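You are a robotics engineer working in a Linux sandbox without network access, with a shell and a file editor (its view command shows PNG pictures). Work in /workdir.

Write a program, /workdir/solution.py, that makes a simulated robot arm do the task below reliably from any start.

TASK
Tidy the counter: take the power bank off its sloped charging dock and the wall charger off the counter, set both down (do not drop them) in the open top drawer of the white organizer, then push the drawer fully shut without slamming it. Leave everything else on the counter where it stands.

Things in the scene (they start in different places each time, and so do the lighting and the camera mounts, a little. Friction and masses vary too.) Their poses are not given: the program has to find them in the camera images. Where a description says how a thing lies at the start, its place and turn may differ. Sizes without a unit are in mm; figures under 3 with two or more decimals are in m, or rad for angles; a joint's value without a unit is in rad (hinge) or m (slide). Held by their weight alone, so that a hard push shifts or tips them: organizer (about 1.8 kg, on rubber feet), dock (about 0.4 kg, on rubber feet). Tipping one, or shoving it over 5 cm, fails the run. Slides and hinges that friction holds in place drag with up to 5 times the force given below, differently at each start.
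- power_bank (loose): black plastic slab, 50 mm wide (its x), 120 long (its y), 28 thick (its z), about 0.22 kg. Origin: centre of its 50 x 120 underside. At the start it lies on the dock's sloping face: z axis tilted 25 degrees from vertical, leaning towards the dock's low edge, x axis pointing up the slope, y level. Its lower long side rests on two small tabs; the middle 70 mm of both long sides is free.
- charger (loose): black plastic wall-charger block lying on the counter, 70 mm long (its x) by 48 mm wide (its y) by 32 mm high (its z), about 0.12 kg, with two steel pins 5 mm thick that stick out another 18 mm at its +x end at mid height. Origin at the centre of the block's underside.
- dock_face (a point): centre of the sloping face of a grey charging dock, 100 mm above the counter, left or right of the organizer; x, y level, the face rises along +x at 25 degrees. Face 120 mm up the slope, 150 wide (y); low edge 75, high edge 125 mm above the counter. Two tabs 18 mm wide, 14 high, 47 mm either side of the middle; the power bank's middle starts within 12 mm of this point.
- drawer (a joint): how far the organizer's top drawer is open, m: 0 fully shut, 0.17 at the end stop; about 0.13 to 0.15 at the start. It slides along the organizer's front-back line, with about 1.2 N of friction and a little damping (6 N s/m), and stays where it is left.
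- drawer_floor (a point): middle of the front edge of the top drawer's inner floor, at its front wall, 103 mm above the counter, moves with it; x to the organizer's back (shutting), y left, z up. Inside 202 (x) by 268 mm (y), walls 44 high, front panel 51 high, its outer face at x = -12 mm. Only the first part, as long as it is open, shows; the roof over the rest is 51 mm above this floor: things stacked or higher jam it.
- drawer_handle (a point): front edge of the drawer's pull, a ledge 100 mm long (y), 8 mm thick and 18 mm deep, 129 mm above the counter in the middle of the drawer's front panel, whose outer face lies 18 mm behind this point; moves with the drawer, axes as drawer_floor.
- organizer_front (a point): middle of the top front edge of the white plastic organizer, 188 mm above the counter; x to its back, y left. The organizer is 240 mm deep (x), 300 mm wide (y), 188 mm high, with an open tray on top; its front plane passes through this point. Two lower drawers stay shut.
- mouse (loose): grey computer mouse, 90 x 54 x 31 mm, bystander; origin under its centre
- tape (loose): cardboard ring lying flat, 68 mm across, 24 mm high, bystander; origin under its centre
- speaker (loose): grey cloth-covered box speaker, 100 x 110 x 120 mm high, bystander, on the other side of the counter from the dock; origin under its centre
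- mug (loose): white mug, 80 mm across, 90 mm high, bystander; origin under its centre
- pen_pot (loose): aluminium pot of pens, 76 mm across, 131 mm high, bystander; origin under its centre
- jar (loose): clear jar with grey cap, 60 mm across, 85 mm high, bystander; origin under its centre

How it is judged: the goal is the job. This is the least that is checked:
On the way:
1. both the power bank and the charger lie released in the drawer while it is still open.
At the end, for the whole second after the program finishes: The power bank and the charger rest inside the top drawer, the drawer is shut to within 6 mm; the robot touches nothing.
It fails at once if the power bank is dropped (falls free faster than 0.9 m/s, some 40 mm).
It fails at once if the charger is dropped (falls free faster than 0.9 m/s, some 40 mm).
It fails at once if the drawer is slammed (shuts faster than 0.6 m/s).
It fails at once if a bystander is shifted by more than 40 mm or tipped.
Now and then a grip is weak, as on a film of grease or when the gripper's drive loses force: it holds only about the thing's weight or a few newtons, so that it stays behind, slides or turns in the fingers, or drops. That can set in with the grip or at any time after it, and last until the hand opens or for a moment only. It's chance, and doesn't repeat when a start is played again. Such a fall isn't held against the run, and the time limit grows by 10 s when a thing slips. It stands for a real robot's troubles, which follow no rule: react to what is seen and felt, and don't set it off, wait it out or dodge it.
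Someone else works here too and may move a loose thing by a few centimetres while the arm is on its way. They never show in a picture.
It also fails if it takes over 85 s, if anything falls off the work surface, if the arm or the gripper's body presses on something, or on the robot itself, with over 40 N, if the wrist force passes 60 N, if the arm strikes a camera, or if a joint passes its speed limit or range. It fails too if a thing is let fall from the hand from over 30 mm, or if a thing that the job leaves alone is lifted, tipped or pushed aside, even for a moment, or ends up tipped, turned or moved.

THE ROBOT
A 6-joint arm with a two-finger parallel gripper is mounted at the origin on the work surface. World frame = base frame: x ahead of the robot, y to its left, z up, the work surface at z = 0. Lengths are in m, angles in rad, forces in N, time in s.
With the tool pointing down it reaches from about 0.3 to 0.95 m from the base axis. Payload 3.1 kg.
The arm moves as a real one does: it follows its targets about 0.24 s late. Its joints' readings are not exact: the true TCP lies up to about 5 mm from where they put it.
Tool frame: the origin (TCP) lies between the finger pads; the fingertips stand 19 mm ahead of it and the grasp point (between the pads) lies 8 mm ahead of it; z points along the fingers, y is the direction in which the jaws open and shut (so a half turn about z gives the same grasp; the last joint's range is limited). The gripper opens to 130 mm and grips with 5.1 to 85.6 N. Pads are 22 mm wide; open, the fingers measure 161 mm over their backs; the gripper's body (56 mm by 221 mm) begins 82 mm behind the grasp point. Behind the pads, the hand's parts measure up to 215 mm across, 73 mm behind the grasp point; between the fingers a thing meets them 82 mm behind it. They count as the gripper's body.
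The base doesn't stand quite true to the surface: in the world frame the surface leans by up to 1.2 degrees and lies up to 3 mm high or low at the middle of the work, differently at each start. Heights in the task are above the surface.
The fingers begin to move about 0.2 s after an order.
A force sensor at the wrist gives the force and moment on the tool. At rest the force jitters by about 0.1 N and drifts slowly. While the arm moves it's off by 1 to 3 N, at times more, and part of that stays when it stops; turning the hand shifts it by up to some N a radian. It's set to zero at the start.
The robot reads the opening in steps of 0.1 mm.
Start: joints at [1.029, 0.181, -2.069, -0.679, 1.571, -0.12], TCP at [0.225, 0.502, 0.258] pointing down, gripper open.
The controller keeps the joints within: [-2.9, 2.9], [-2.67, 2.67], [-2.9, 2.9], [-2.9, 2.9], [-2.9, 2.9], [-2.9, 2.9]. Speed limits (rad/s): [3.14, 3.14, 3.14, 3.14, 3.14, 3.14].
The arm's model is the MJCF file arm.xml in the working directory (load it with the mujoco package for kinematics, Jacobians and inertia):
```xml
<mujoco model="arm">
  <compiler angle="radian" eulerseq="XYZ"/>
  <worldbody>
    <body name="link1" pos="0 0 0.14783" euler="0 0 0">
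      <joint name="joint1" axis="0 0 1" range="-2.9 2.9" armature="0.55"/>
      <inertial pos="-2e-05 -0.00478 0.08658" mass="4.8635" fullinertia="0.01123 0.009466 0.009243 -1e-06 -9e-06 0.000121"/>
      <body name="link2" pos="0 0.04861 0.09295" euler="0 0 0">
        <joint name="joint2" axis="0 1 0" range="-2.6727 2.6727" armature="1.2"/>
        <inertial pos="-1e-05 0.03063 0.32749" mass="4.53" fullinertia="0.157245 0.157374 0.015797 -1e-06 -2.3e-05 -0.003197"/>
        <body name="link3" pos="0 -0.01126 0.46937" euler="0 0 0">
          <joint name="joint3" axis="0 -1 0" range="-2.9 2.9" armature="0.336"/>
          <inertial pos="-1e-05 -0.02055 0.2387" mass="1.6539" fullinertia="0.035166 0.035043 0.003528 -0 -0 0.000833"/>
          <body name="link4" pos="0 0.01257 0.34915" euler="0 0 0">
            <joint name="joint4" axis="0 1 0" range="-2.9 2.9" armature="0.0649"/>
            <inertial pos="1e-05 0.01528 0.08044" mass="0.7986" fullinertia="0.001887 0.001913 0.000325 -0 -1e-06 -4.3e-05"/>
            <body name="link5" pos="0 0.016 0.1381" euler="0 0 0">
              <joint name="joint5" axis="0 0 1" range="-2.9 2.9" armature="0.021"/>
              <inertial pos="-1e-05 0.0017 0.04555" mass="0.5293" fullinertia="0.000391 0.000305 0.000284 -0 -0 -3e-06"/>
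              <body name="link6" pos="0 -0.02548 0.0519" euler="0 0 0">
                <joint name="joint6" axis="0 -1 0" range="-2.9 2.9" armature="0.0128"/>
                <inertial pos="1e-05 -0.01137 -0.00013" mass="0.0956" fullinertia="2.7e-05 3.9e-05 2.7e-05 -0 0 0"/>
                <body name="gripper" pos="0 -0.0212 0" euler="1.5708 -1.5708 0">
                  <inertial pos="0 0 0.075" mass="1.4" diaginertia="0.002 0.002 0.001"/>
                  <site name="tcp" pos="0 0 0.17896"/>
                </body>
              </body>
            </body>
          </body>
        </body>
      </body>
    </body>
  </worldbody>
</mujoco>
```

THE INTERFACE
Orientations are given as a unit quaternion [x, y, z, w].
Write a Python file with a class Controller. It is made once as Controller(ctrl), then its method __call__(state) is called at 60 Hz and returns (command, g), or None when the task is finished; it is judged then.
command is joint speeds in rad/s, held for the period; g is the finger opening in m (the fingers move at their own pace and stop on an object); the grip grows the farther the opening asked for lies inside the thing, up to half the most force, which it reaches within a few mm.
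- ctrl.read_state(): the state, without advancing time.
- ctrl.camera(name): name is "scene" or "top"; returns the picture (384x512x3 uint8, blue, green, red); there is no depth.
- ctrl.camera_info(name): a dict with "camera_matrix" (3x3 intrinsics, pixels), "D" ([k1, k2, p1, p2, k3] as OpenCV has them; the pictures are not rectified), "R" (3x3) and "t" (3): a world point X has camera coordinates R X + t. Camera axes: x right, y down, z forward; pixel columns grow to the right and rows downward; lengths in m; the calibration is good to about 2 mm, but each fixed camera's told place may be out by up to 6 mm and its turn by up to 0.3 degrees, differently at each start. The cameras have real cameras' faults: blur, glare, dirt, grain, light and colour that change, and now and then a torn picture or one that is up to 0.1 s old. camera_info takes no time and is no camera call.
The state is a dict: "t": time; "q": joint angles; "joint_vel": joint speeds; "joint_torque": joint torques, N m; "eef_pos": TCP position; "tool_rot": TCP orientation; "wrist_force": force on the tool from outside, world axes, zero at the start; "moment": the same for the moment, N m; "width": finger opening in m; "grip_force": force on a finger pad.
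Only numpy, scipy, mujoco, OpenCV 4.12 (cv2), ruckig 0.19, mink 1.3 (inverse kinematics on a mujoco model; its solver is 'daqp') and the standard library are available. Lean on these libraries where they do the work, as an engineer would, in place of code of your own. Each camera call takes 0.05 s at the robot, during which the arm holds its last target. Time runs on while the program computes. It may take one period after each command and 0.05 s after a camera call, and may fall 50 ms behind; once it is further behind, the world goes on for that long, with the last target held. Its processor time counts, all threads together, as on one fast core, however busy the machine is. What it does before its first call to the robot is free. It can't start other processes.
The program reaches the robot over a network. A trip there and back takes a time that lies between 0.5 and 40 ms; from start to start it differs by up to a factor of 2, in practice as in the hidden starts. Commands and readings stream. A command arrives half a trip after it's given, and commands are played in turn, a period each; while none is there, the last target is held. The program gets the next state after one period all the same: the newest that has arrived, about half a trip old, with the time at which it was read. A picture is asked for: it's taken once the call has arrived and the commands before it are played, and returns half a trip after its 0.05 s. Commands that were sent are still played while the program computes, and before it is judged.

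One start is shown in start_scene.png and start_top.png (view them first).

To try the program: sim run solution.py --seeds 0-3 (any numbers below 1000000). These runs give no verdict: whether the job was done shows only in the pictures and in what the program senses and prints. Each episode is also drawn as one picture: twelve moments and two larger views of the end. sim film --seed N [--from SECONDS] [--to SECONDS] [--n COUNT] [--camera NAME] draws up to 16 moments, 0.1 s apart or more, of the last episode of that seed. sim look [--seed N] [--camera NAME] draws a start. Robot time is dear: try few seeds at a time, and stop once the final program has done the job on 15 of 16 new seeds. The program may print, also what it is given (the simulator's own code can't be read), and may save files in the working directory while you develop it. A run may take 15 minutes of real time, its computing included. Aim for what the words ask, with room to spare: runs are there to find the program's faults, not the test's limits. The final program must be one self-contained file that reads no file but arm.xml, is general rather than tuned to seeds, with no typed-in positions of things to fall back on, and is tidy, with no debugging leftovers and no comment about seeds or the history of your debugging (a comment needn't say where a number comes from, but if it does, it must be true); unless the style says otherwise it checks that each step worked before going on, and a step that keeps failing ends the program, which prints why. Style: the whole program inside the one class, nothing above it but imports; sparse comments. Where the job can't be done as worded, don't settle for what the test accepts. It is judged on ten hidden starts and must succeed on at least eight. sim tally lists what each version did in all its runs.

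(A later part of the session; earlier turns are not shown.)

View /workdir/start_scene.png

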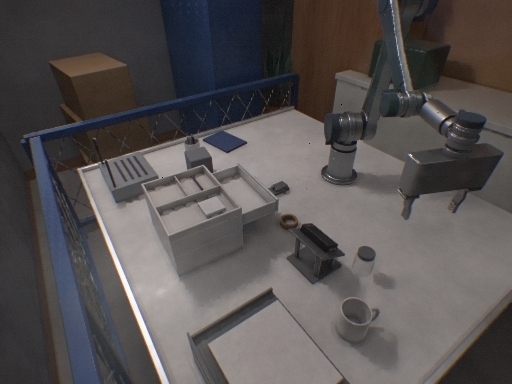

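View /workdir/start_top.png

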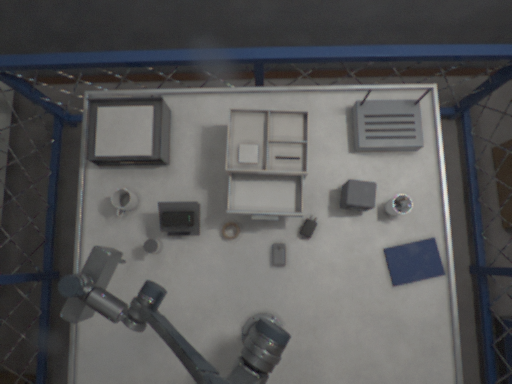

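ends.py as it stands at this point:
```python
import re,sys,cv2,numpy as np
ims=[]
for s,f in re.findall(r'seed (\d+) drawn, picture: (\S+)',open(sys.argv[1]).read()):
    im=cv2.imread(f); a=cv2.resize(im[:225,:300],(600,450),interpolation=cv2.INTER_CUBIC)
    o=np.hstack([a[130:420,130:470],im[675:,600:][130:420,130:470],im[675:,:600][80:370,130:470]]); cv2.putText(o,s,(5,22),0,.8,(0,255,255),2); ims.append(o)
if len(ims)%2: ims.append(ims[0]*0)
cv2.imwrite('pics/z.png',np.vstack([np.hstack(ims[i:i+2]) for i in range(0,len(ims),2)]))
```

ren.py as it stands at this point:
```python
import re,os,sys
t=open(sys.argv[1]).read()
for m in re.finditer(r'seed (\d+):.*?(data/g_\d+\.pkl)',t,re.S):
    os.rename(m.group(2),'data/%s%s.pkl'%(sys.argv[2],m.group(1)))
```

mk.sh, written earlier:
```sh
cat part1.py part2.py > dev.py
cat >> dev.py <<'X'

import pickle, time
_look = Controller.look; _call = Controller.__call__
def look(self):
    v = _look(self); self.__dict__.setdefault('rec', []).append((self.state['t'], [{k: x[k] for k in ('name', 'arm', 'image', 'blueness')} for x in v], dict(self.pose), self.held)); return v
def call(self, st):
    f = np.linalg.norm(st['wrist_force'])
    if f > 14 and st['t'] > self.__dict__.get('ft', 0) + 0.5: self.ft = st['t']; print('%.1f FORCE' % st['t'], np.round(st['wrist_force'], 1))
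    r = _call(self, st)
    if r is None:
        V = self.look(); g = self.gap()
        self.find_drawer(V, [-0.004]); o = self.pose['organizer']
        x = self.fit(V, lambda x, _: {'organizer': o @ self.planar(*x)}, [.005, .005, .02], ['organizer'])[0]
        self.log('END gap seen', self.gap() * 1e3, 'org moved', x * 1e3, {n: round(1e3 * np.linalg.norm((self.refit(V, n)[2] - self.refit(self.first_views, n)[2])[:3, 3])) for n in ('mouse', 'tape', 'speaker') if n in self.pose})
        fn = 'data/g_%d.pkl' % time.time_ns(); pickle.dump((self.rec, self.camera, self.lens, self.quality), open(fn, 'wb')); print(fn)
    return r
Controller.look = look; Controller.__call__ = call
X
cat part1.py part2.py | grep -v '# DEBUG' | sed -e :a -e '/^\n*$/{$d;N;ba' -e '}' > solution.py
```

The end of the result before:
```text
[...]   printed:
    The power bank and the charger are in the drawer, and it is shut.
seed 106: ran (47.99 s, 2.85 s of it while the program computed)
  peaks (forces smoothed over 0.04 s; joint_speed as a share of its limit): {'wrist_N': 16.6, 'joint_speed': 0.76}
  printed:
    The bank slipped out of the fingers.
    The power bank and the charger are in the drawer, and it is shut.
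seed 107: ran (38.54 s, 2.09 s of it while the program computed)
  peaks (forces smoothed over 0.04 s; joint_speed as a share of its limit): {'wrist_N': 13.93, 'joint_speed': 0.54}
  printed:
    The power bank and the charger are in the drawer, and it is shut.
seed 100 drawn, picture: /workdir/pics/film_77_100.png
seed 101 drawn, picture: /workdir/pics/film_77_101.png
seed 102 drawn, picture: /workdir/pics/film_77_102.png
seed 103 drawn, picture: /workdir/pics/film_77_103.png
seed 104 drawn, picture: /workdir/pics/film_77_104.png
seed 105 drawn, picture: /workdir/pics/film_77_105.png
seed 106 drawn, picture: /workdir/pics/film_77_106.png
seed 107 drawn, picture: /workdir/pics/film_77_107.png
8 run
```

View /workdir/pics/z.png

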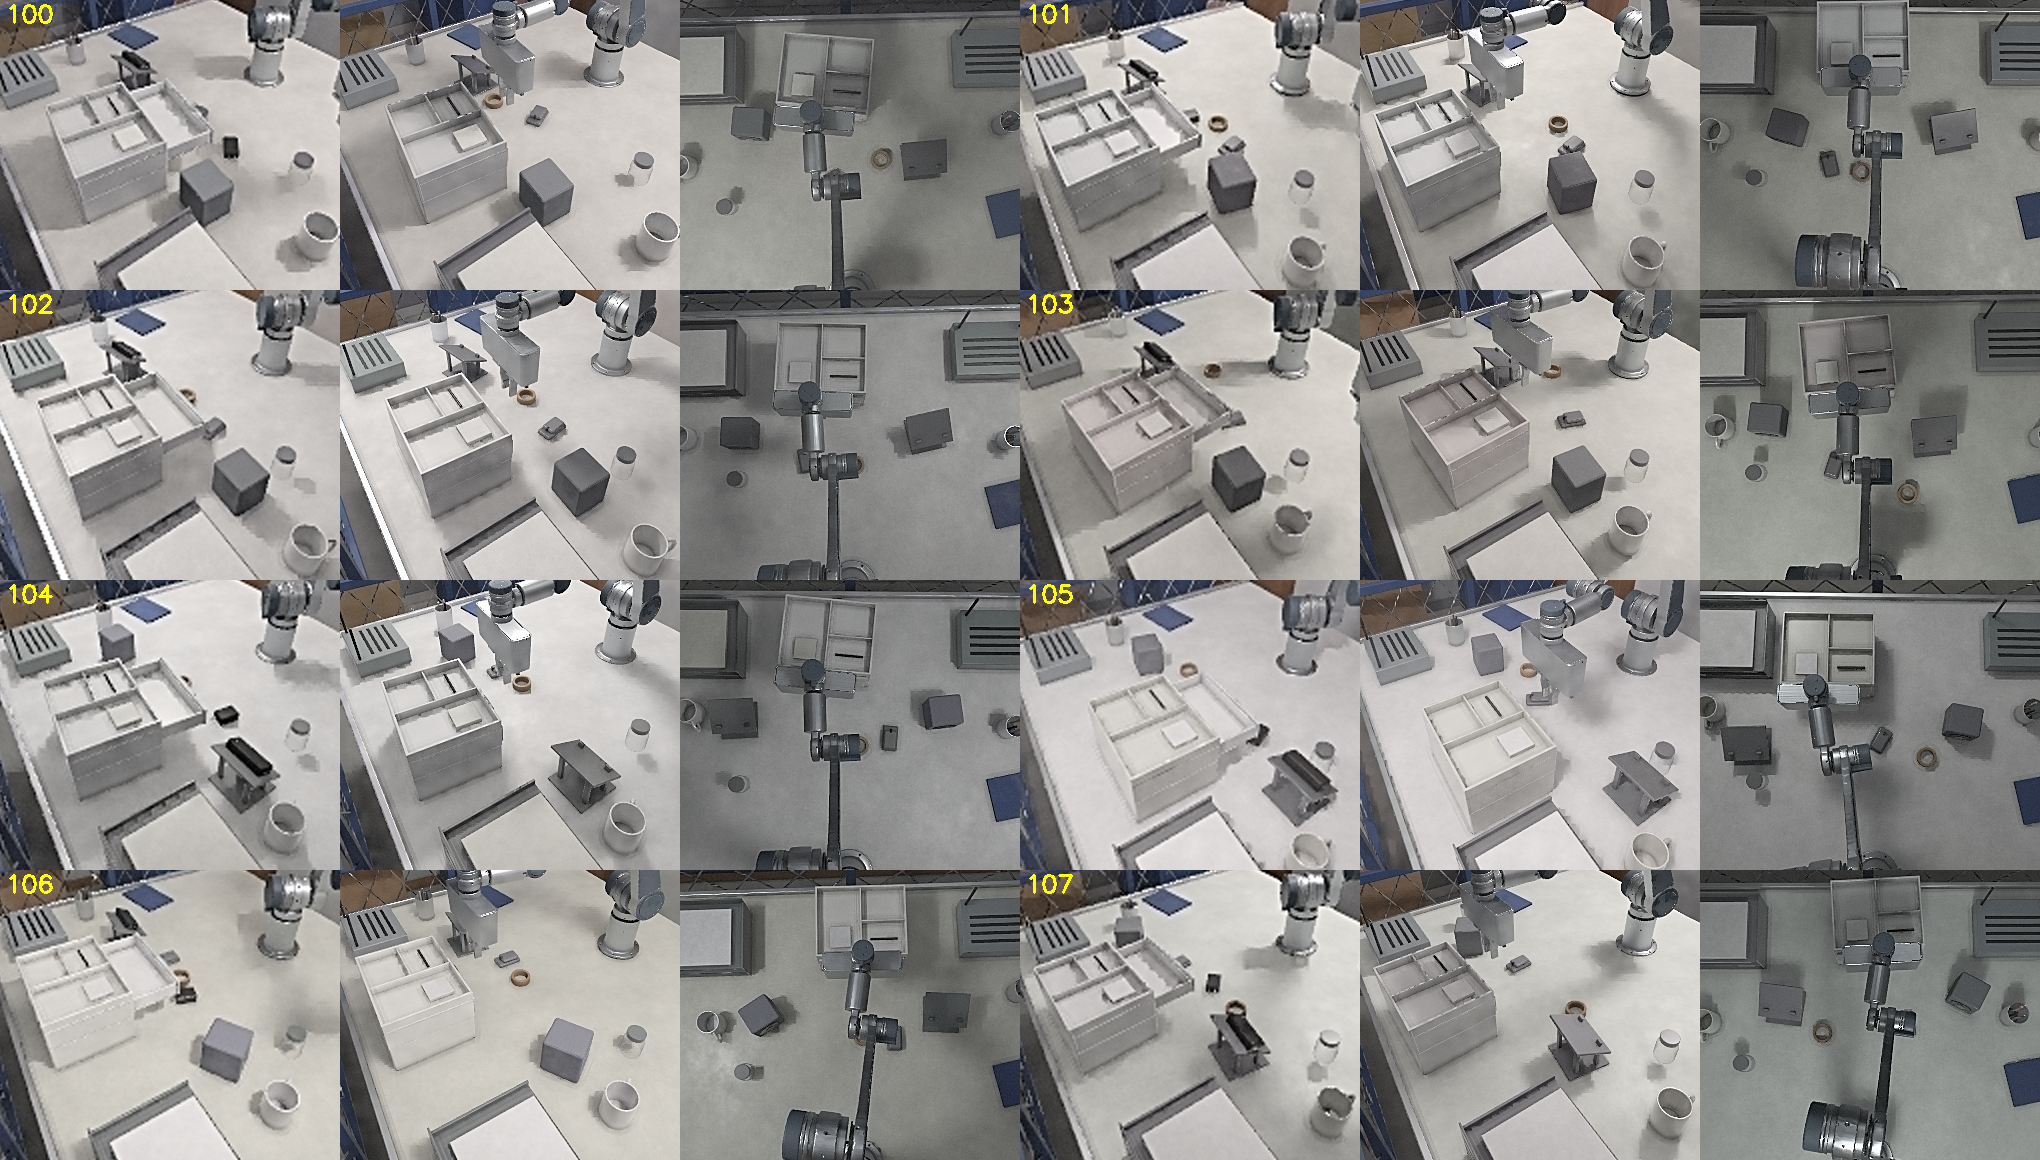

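```bash
cd /workdir; grep -o "^    def [a-z_]*" solution.py | sort | uniq -d; for n in $(grep -oP "^    def \K[a-z_]*" solution.py); do [ $(grep -c "\b$n\b" solution.py) -lt 2 ] && echo unused $n; done; grep -n "#" solution.py; sim run solution.py --seeds 108-115 | tee f2.log | grep -v drawn; python ends.py f2.log; sim film --seed 106 --from 8.6 --to 11.6 --n 12
```

View /workdir/pics/z.png

```text
unused __init__
unused __call__
27:    # Values of gap(); the shut drawer's inner front wall lies just behind the organizer's front plane.
37:    # Shape, centre and half size in mm, and how the outline looks (None: not used for fitting).
60:        # The pins are too thin to see for sure, so room is kept for them at both ends.
83:    # Glare can make a bystander lose to a look-alike, so the runners-up are kept clear of too.
85:    # Radii of upright and of level edges.
121:    # Geometry
219:    # Vision
285:            # Black against black shows no edge.
539:        # The charger and the mouse look alike, so they are chosen as a pair.
639:    # Planning
741:            # On the slope the lower finger should arrive first, since the tabs bar the other way.
757:        # A thing that already lies close to something needs only to come no closer.
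828:                    # The first thing goes to the side nearer the scene camera, to leave room for the second.
885:    # Motion
922:                # The arm lags its target, so the target is drawn back to just behind where the arm is.
953:    # The job
995:            # The jaws have centred the thing and, unless the width says otherwise, squared it up.
1070:                # The stop is felt against the force that it takes to keep the drawer creeping.
1106:            # Where the stop was felt counts from where the organizer stands now.
1170:        # Now that the arm is at rest, the commands are tied to the joints' readings.
1173:        # Held lengthwise, the charger needs the room of the empty drawer.
seed 108: ran (42.38 s, 2.29 s of it while the program computed)
  peaks (forces smoothed over 0.04 s; joint_speed as a share of its limit): {'wrist_N': 15.86, 'joint_speed': 0.73}; upsets: ['organizer was moved 27 mm at 12.3 s']
  printed:
    The power bank and the charger are in the drawer, and it is shut.
seed 109: ran (39.68 s, 2.12 s of it while the program computed)
  peaks (forces smoothed over 0.04 s; joint_speed as a share of its limit): {'wrist_N': 14.05, 'joint_speed': 0.69}
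  printed:
    The power bank and the charger are in the drawer, and it is shut.
seed 110: ran (40.15 s, 2.28 s of it while the program computed)
  peaks (forces smoothed over 0.04 s; joint_speed as a share of its limit): {'wrist_N': 14.59, 'joint_speed': 0.6}
  printed:
    The power bank and the charger are in the drawer, and it is shut.
seed 111: ran (56.5 s, 3.99 s of it while the program computed)
  peaks (forces smoothed over 0.04 s; joint_speed as a share of its limit): {'wrist_N': 13.86, 'joint_speed': 0.76}
  printed:
    The bank slipped out of the fingers.
    The charger slipped out of the fingers.
    The power bank and the charger are in the drawer, and it is shut.
seed 112: ran (39.86 s, 2.1 s of it while the program computed)
  peaks (forces smoothed over 0.04 s; joint_speed as a share of its limit): {'wrist_N': 16.65, 'joint_speed': 0.76}
  printed:
    The power bank and the charger are in the drawer, and it is shut.
seed 113: ran (38.56 s, 1.99 s of it while the program computed)
  peaks (forces smoothed over 0.04 s; joint_speed as a share of its limit): {'wrist_N': 16.09, 'joint_speed': 0.57}
  printed:
    The power bank and the charger are in the drawer, and it is shut.
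seed 114: ran (39.42 s, 2.1 s of it while the program computed)
  peaks (forces smoothed over 0.04 s; joint_speed as a share of its limit): {'wrist_N': 14.31, 'joint_speed': 0.77}
  printed:
    The power bank and the charger are in the drawer, and it is shut.
seed 115: ran (40.78 s, 2.95 s of it while the program computed)
  peaks (forces smoothed over 0.04 s; joint_speed as a share of its limit): {'wrist_N': 19.42, 'joint_speed': 0.74}
  printed:
    The power bank and the charger are in the drawer, and it is shut.
8 run
picture: /workdir/pics/part_4_106.png
```

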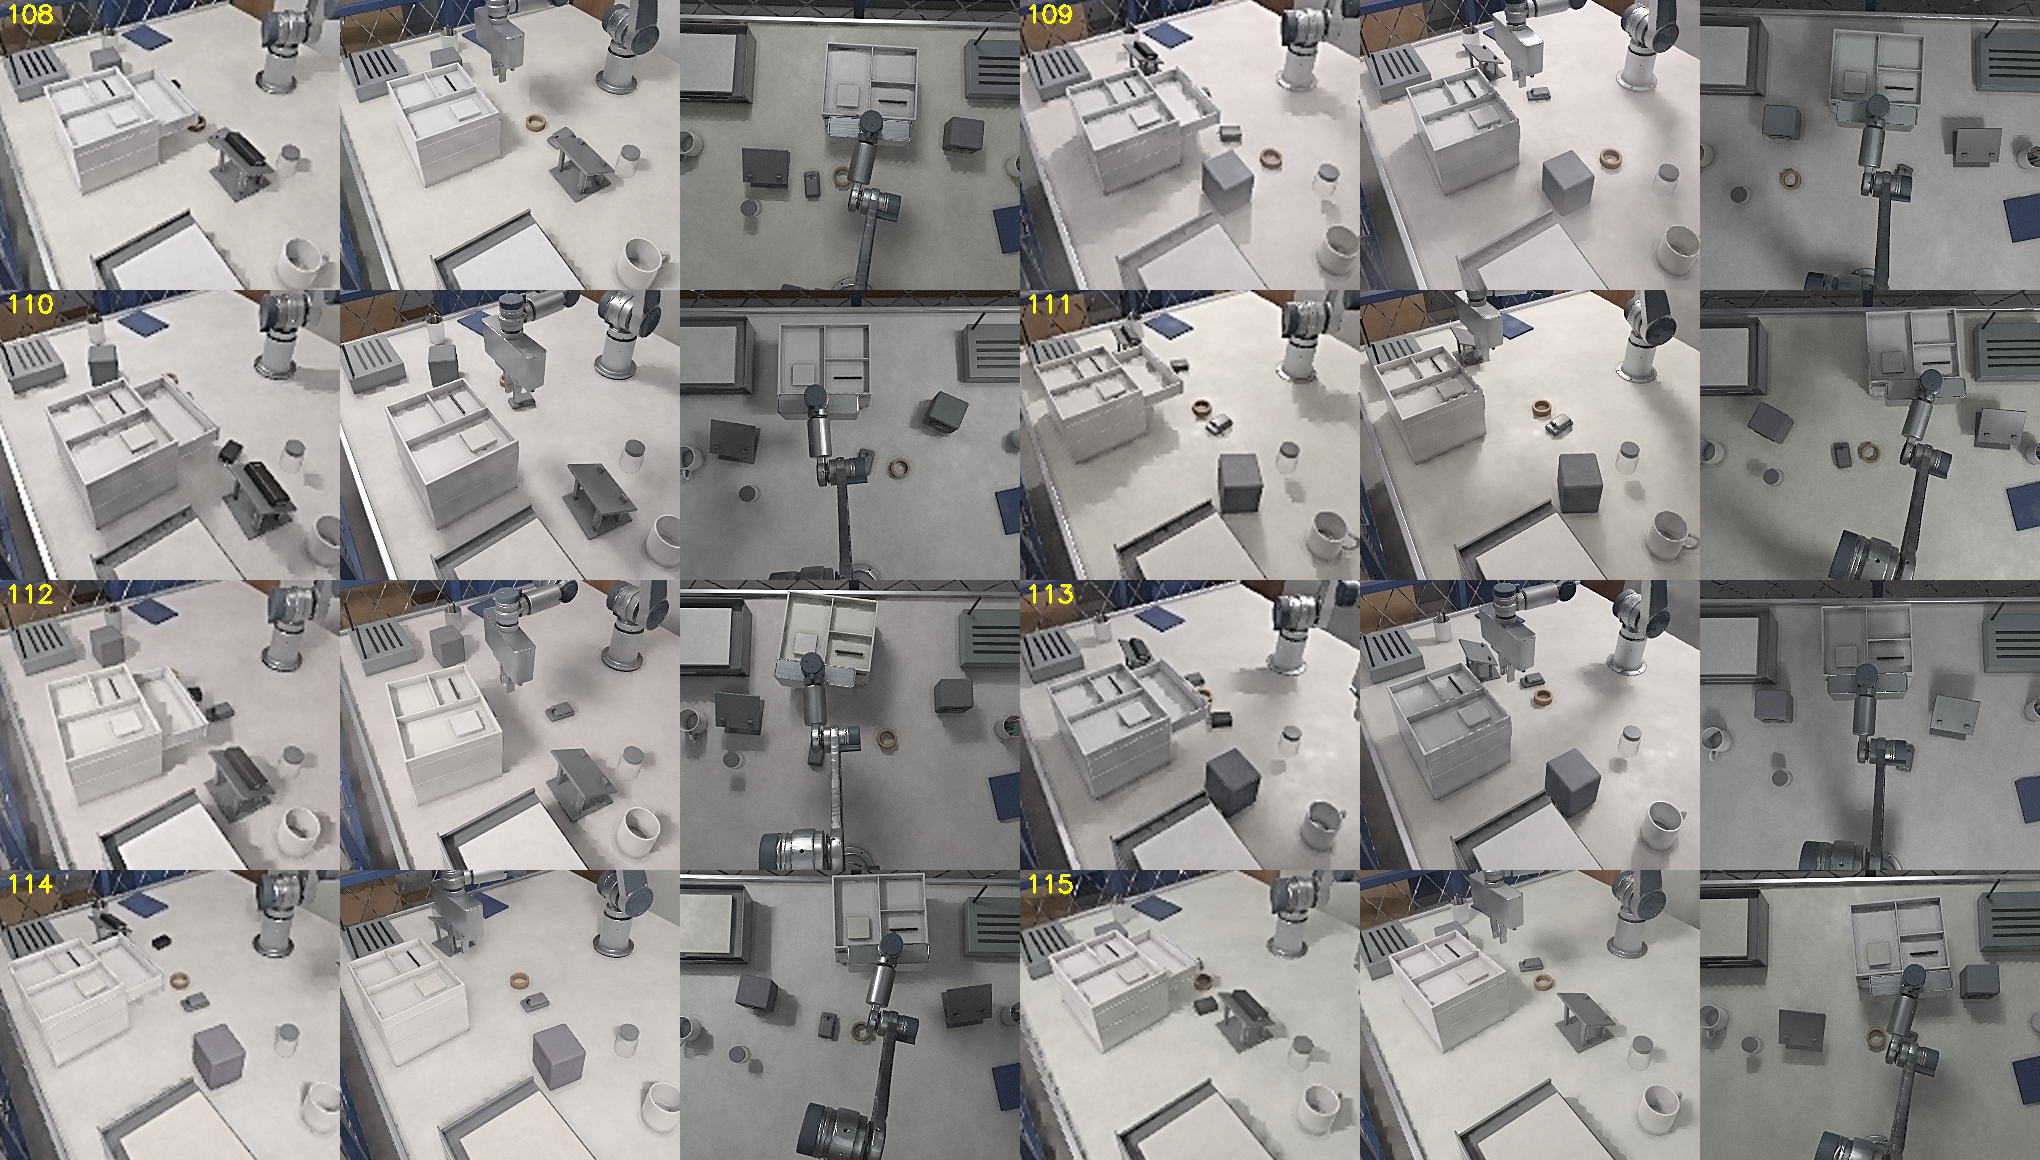

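View /workdir/pics/part_4_106.png

```bash
cd /workdir; cp $(sim film --seed 111 --from 8 --to 50 --n 16 | awk '{print $2}') pics/z2.png; sim tally | tail -12; mkdir -p scratch; mv a.py avg.py det.py det.pkl dev.py ed.py ends.py grab.py mont.py off.py part?.py probe.py ren.py slip.* t?.py util.py v*.py z.py mk.sh *.log poses*.pkl data scratch/; rm -rf __pycache__; ls
```

View /workdir/pics/z2.png

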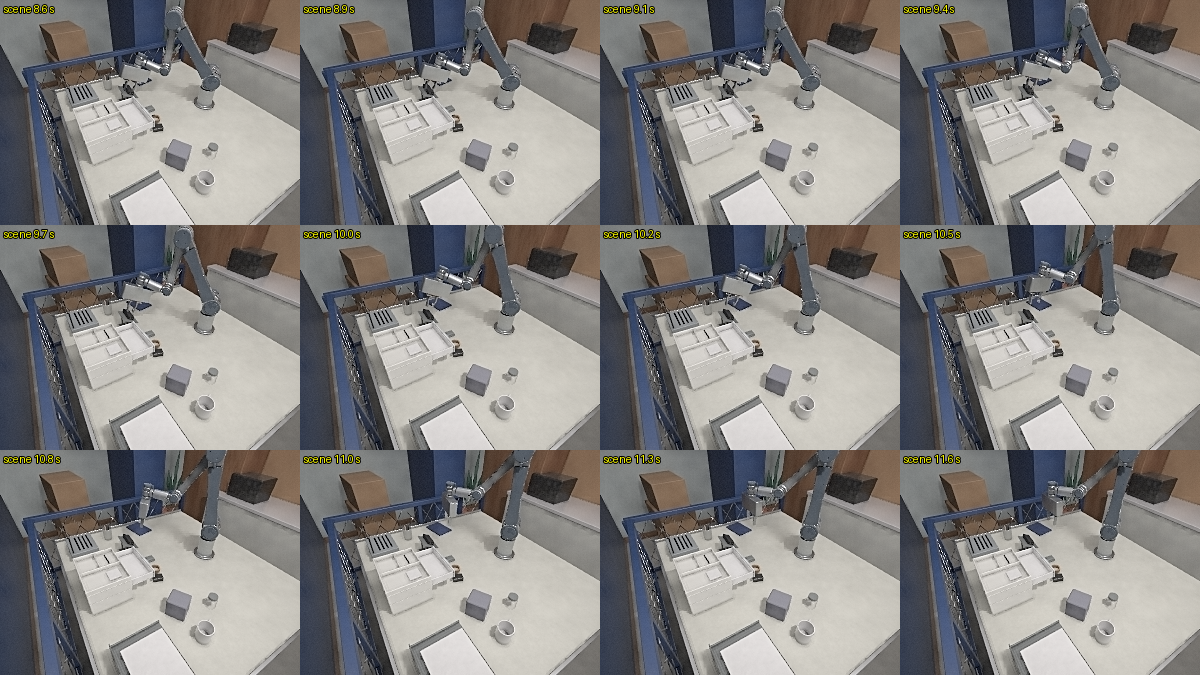

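```text
version 1, grab.py: 24 runs, on seeds 0-23; peak wrist force 0 N, highest fall 0 mm, largest shift of a thing to be left alone 0 mm
version 2, probe.py: 3 runs, on seeds 0-2; peak wrist force 48 N, highest fall 0 mm, largest shift of a thing to be left alone 0 mm
version 3, grab.py: 24 runs, on seeds 24-47; peak wrist force 0 N, highest fall 0 mm, largest shift of a thing to be left alone 0 mm
version 4, dev.py: 2 runs, on seeds 1-2; peak wrist force 23 N, highest fall 0 mm, largest shift of a thing to be left alone 6 mm
version 5, dev.py: 4 runs, on seeds 2-5; peak wrist force 23 N, highest fall 1 mm, largest shift of a thing to be left alone 1 mm
version 6, dev.py: 4 runs, on seeds 6-9; peak wrist force 14 N, highest fall 0 mm, largest shift of a thing to be left alone 1 mm
version 7, slip.py: 4 runs, on seeds 10-11,15-16; peak wrist force 18 N, highest fall 45 mm, largest shift of a thing to be left alone 46 mm
version 8, dev.py: 4 runs, on seeds 0,21,24,37; peak wrist force 18 N, highest fall 1 mm, largest shift of a thing to be left alone 1 mm
version 9, solution.py as it stands: 16 runs, on seeds 100-115; peak wrist force 19 N, highest fall 1 mm, largest shift of a thing to be left alone 7 mm
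arm.xml
pics
scratch
solution.py
start_scene.png
start_top.png
```

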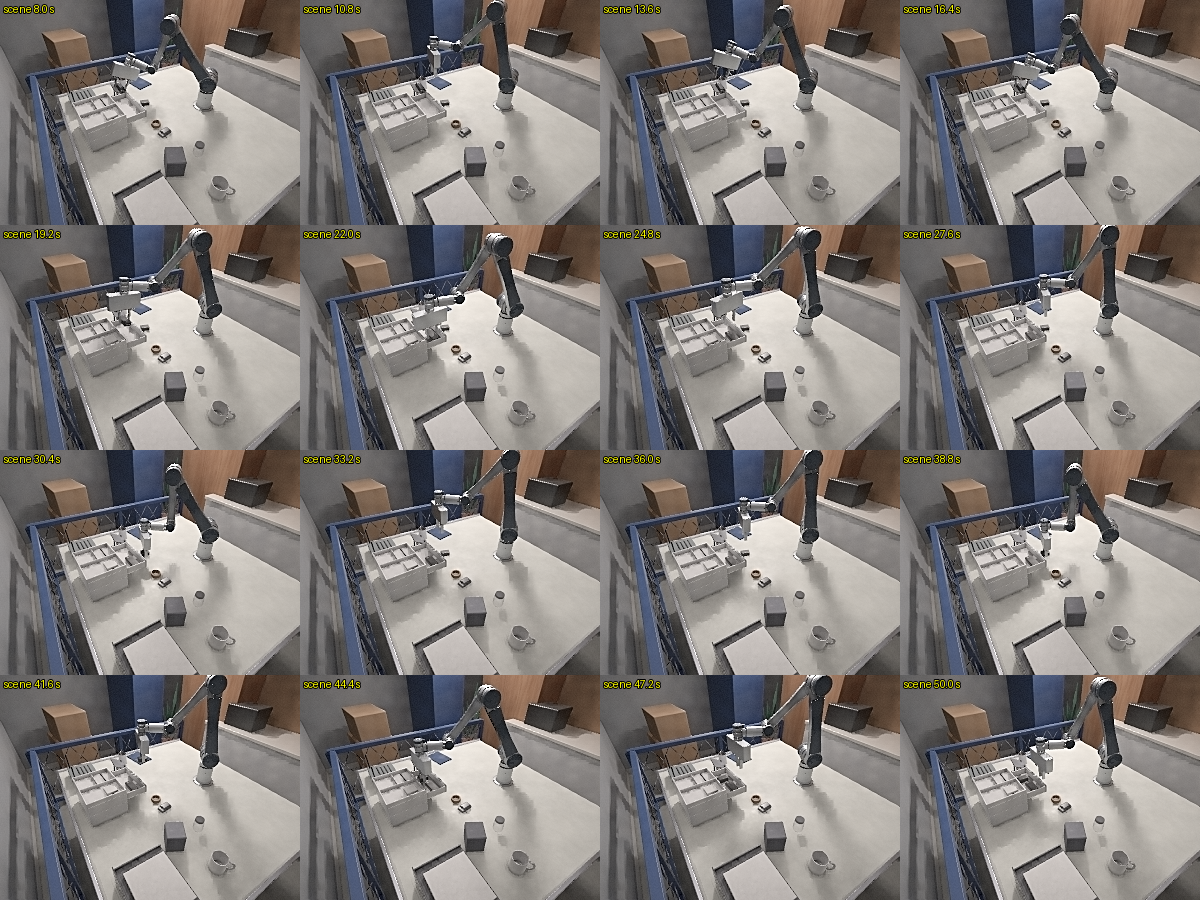

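```bash
cd /workdir; cat > scratch/diff.py <<'E'
import re,subprocess,cv2,numpy as np,sys
ims=[]
for s,t in re.findall(r'seed (\d+): ran \(([\d.]+)',''.join(open(f).read() for f in sys.argv[1:])):
    f=subprocess.run(f'sim film --seed {s} --from 0 --to {float(t)-.1} --n 2 --camera top',shell=True,capture_output=True,text=True).stdout.split()[-1]
    im=cv2.imread(f,0).astype(np.float32); a,b=im[:,:600],im[:,600:]
    d=cv2.GaussianBlur(b-a,(0,0),.7)*2.5
    o=np.clip(np.dstack([a-d,a-abs(d)*.3,a+d]),0,255).astype(np.uint8)[140:350,60:540]; o=cv2.resize(o,None,fx=1.3,fy=1.3); cv2.putText(o,s,(5,22),0,.8,(0,255,255),2); ims.append(o)
while len(ims)%3: ims.append(ims[0]*0)
cv2.imwrite('pics/z.png',np.vstack([np.hstack(ims[i:i+3]) for i in range(0,len(ims),3)]))
E
python scratch/diff.py scratch/f1.log scratch/f2.log
```

View /workdir/pics/z.png

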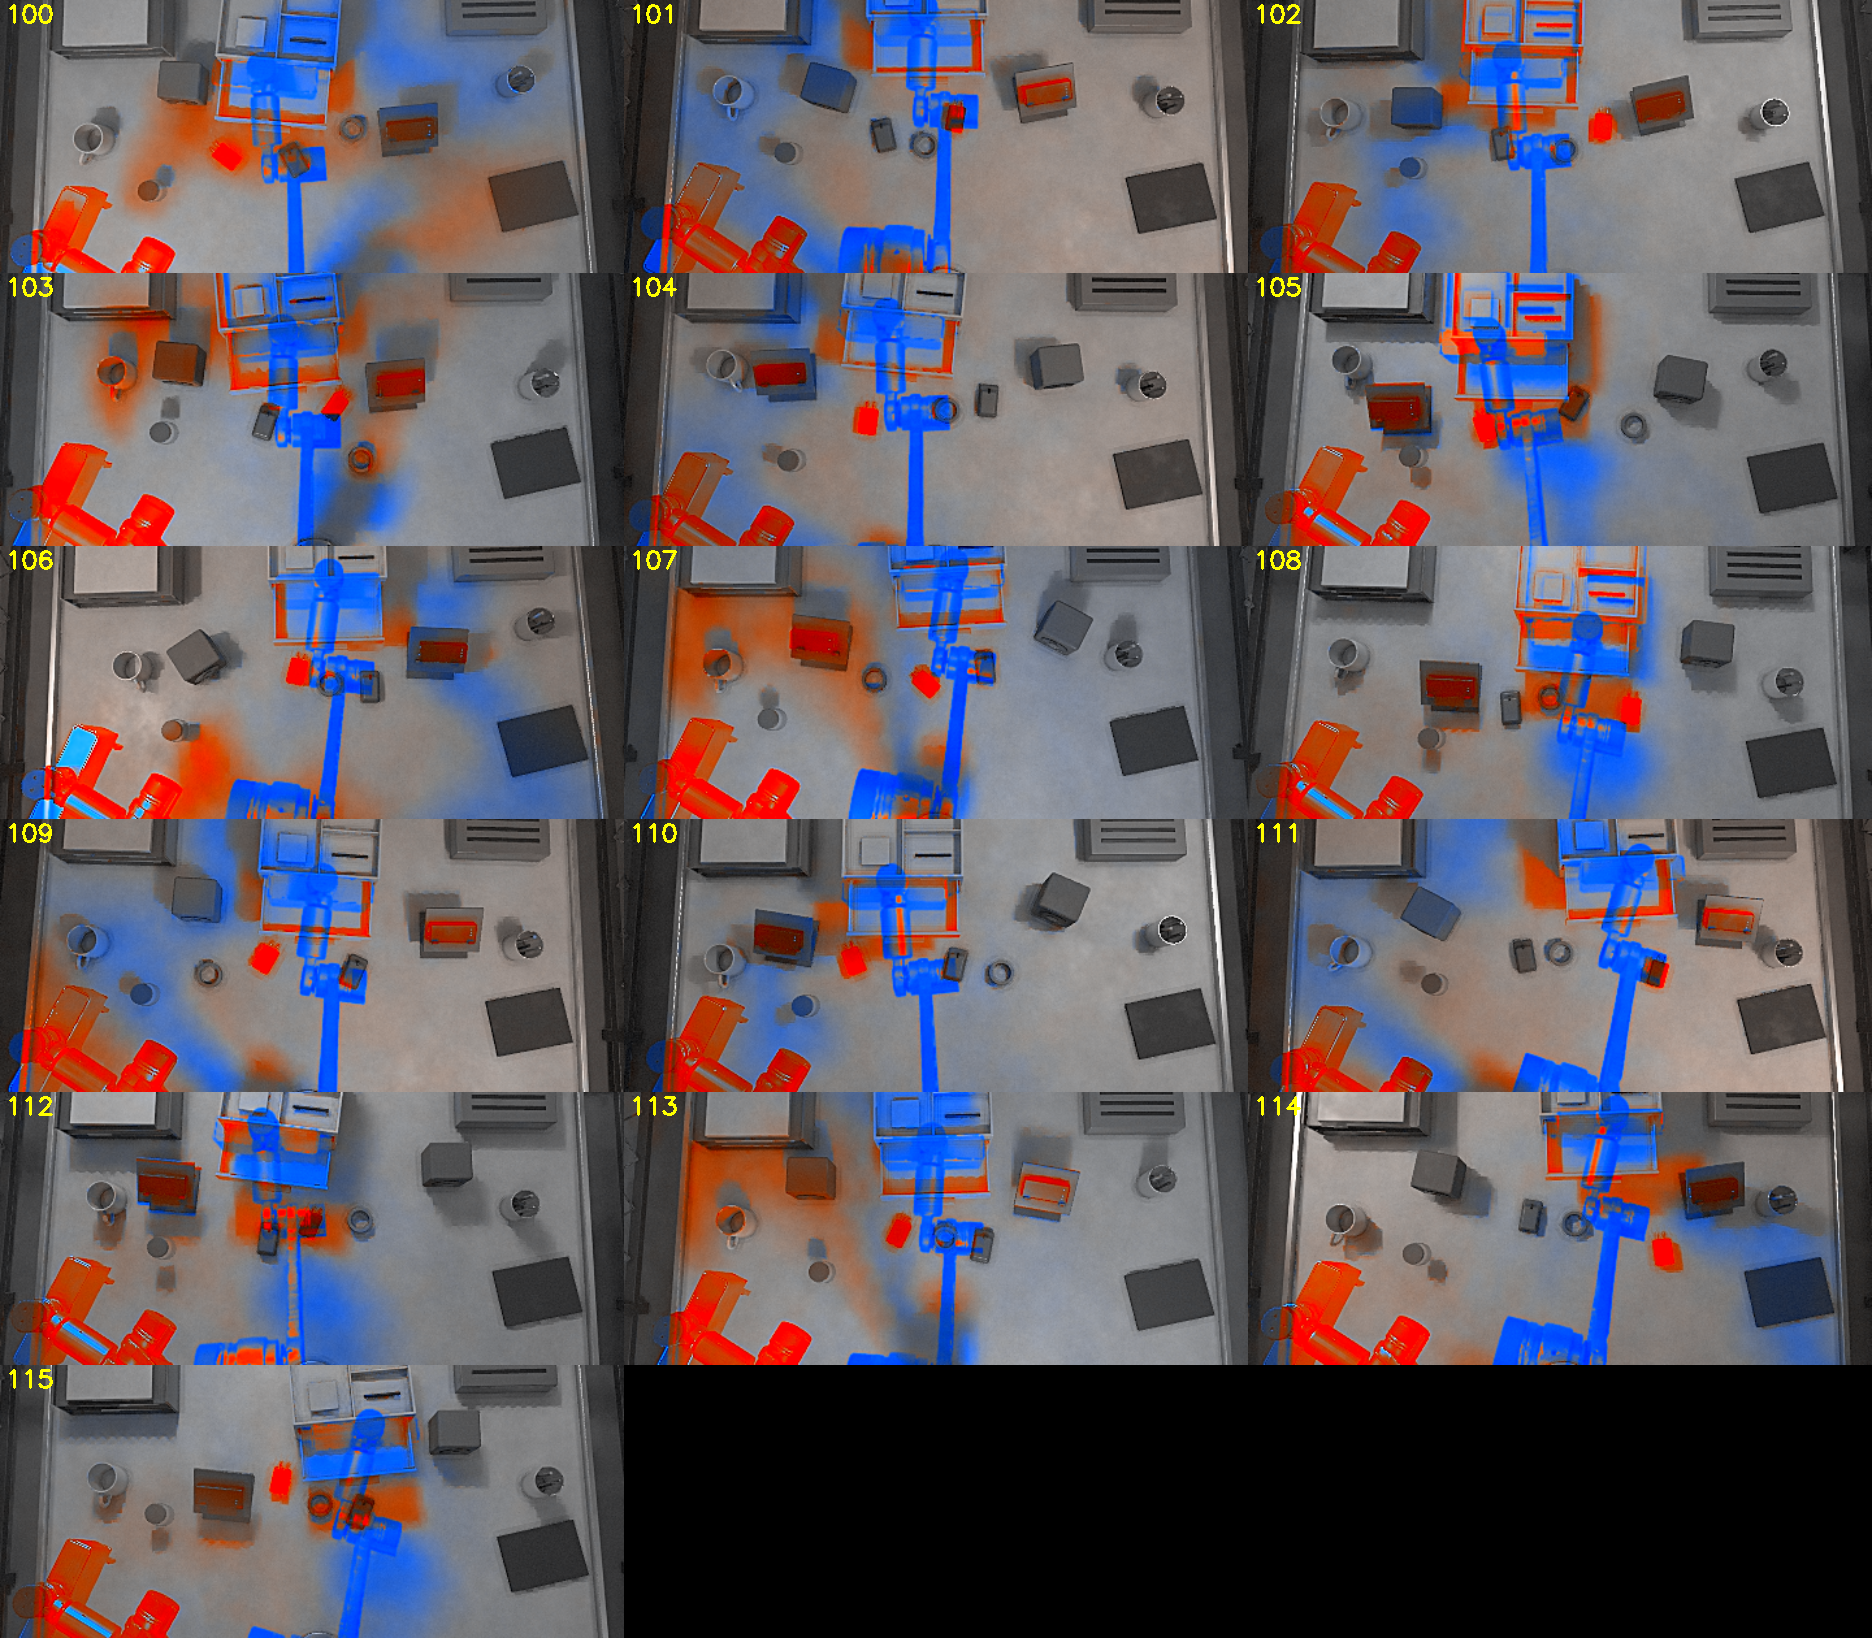

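```bash
cd /workdir; cat > scratch/mktrace.sh <<'E'
cd /workdir/scratch; cat part1.py part2.py > ../trace.py; cat >> ../trace.py <<'X'

import pickle, time
_call = Controller.__call__; _look = Controller.look
def look(self):
    v = _look(self); self.__dict__.setdefault('rec', []).append((self.state['t'], [{k: x[k] for k in ('name', 'arm', 'image', 'blueness')} for x in v], dict(self.pose), self.held)); return v
def call(self, st):
    r = _call(self, st); D = self.__dict__; D['k'] = D.get('k', 0) + 1
    if 'face' in self.pose:
        F = self.pose['face']; p = self.apply(np.linalg.inv(F), st['eef_pos'])
        if np.linalg.norm(p) < .042 and D['k'] % 4 == 0 and VERB: print('%.2f' % st['t'], (p * 1e3).round(1), (st['wrist_force'] @ F[:3, :3]).round(1), '%.1f %.1f' % (st['width'] * 1e3, st['grip_force']))
        if self.held and self.held[0] == 'bank' and p[2] > .075:
            print('bank on face', (np.linalg.inv(F) @ self.pose['bank'])[:3, 3].round(4))
            fn = 'scratch/data/g_%d.pkl' % time.time_ns(); pickle.dump((self.rec, self.camera, self.lens, self.quality), open(fn, 'wb')); print(fn); return None
    return r
Controller.__call__ = call; Controller.look = look
X
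echo "VERB=$1" >> ../trace.py
E
sh scratch/mktrace.sh 1; for s in 105 112; do sim run trace.py --seeds $s-$s; done | tee scratch/r.log; cd scratch; python ren.py r.log r
```

```text
seed 105: ran (11.17 s, 1.61 s of it while the program computed)
  peaks (forces smoothed over 0.04 s; joint_speed as a share of its limit): {'wrist_N': 5.69, 'joint_speed': 0.54}
  printed:
    3.8 survey 0.133 {'bank': (0.62), 'charger': (0.78)} [0.57, 0.32, 0.32, 0.28, 0.19] []
    3.8 pick bank (20.0, 0.0, (0, 0), (23.81), 50) [0.433 0.44  0.111]
    6.6 hover 0.666 0.933
    7.68 [ 0.4  0.5 41.5] [-0.7  0.1 -0.3] 82.0 0.0
    7.75 [ 0.5  0.5 39.8] [-0.4  0.3 -0.3] 82.0 0.0
    7.82 [ 0.5  0.6 38.1] [-1.1  0.1 -0. ] 82.0 0.0
    7.88 [ 0.5  0.6 36.5] [-0.2  0.4  0.1] 82.0 0.0
    7.95 [ 0.5  0.6 34.8] [-0.7  0.1 -0. ] 82.0 0.0
    8.02 [ 0.5  0.6 33.2] [0.  0.1 0.3] 82.0 0.0
    8.08 [ 0.5  0.6 31.5] [-0.9 -0.1  0.3] 82.0 0.0
    8.15 [ 0.5  0.6 30.2] [-0.4 -0.2 -0.2] 82.0 0.0
    8.22 [ 0.5  0.6 29.3] [-0.6  0.  -0.1] 82.0 0.0
    8.28 [ 0.5  0.6 28.8] [-0.9  0.1 -0.2] 82.0 0.0
    8.35 [ 0.5  0.6 28.5] [-0.8  0.   0. ] 82.0 0.0
    8.42 [ 0.5  0.6 28.3] [-0.8 -0.1  0.2] 81.5 0.0
    8.48 [ 0.5  0.6 28.2] [-0.7  0.1 -0.2] 77.4 0.0
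    8.55 [ 0.5  0.6 28.1] [-0.7  0.   0.2] 71.9 0.0
    8.62 [ 0.5  0.6 28.1] [-0.6  0.1  0.1] 66.0 0.0
    8.68 [ 0.5  0.6 28.1] [-0.8 -0.1  0.2] 60.0 0.0
    8.75 [ 1.5  0.5 28.3] [ 1.9 -0.2  1.3] 54.1 1.6
    8.82 [ 3.1  0.2 28.5] [0.6 0.8 7.4] 49.8 42.8
    8.88 [ 2.9  0.2 28.6] [2.9 1.2 0.8] 49.8 42.7
    8.95 [ 2.9  0.2 28.5] [ 0.9 -0.2  4.6] 49.8 42.7
    9.0 closed 49.79 42.74 [-0.61 -0.02  4.17] [ 1.981 -0.267  1.455]
    9.02 [ 2.9  0.2 28.5] [ 1.6 -0.   3.2] 49.8 42.7
    9.08 [ 2.9  0.2 28.5] [ 1.4 -0.2  3.4] 49.8 42.7
    9.15 [ 2.9  0.2 28.5] [1.8 0.1 4.4] 49.8 42.7
    9.22 [ 2.8  0.2 28.6] [3.8 2.5 1.4] 49.8 42.7
    9.28 [ 1.9 -1.1 29.4] [ 1.5 -1.1 -3.9] 49.8 42.7
    9.35 [ 0.3 -1.6 33.3] [-0.1  0.3 -4.2] 49.8 42.7
    9.42 [ 0.3 -1.  40.1] [-0.1  0.8 -3.1] 49.8 42.7
    bank on face [-0.0015  0.0006  0.014 ]
    scratch/data/g_1799220238061291439.pkl
seed 105 drawn, picture: /workdir/pics/film_86_105.png
1 run
seed 112: ran (10.97 s, 1.49 s of it while the program computed)
  peaks (forces smoothed over 0.04 s; joint_speed as a share of its limit): {'wrist_N': 7.39, 'joint_speed': 0.53}
  printed:
    3.8 survey 0.127 {'bank': (0.58), 'charger': (0.77)} [0.51, 0.51, 0.25, 0.24, 0.18] []
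    3.8 pick bank (20.0, 0.0, (0, 0), (25.29), 50) [0.533 0.391 0.1  ]
    6.4 hover 0.629 0.9
    7.48 [-1.2 -0.9 41.5] [ 0.6 -0.1 -0. ] 82.0 0.0
    7.55 [-1.2 -0.9 39.8] [ 0.7 -0.3 -0.3] 82.0 0.0
    7.62 [-1.2 -0.9 38.2] [ 0.1 -0.1 -0.4] 82.0 0.0
    7.68 [-1.1 -0.8 36.5] [ 0.4 -0.4 -0.3] 82.0 0.0
    7.75 [-1.1 -0.8 34.8] [0.1 0.  0.4] 82.0 0.0
    7.82 [-1.1 -0.8 33.2] [0.3 0.2 0.3] 82.0 0.0
    7.88 [-1.1 -0.8 31.5] [ 0.3 -0.  -0.2] 82.0 0.0
    7.95 [-1.2 -0.9 30.2] [-0.3 -0.1 -0.2] 82.0 0.0
    8.02 [-1.2 -0.9 29.3] [0.3 0.2 0.1] 82.0 0.0
    8.08 [-1.2 -0.8 28.8] [0.2 0.1 0.2] 82.0 0.0
    8.15 [-1.1 -0.8 28.5] [ 0.1 -0.1  0.2] 82.0 0.0
    8.22 [-1.1 -0.8 28.3] [ 0.1 -0.   0.3] 81.5 0.0
    8.28 [-1.1 -0.8 28.2] [ 0.2 -0.   0. ] 77.4 0.0
    8.35 [-1.1 -0.8 28.1] [ 0.3 -0.   0.1] 71.9 0.0
    8.42 [-1.1 -0.8 28.1] [ 0.1 -0.1  0.2] 66.0 0.0
    8.48 [-0.7 -0.9 28.2] [ 3.1 -0.  -0.4] 60.0 1.4
    8.55 [ 0.9 -1.2 28.7] [4.  0.7 1.3] 54.1 2.1
    8.62 [ 1.8 -1.3 29.1] [ 5.3 -1.1  5.6] 49.8 42.8
    8.68 [ 1.8 -1.3 29.1] [ 5.  -1.   5.4] 49.8 42.8
    8.75 [ 1.9 -1.3 29.1] [ 4.9 -1.   5.7] 49.8 42.8
    8.8 closed 49.79 42.8 [ 2.01 -1.15  7.29] [ 2.21 -0.6   2.27]
    8.82 [ 1.9 -1.3 29.1] [ 4.9 -1.   5.7] 49.8 42.8
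    8.88 [ 1.9 -1.3 29.1] [ 5.1 -0.9  5.8] 49.8 42.8
    8.95 [ 1.9 -1.3 29.1] [ 5.2 -1.1  5.8] 49.8 42.8
    9.02 [ 1.8 -1.3 29.2] [4.1 0.5 0.4] 49.8 42.8
    9.08 [ 0.3 -1.1 30.2] [ 1.1 -1.2 -4.6] 49.8 42.8
    9.15 [-1.2 -1.1 34.2] [-0.5 -0.7 -4.3] 49.8 42.8
    9.22 [-1.3 -0.8 40.9] [-1.6  0.5 -2.9] 49.8 42.8
    bank on face [-0.0033 -0.0008  0.014 ]
    scratch/data/g_1799220250592235282.pkl
seed 112 drawn, picture: /workdir/pics/film_87_112.png
1 run
```

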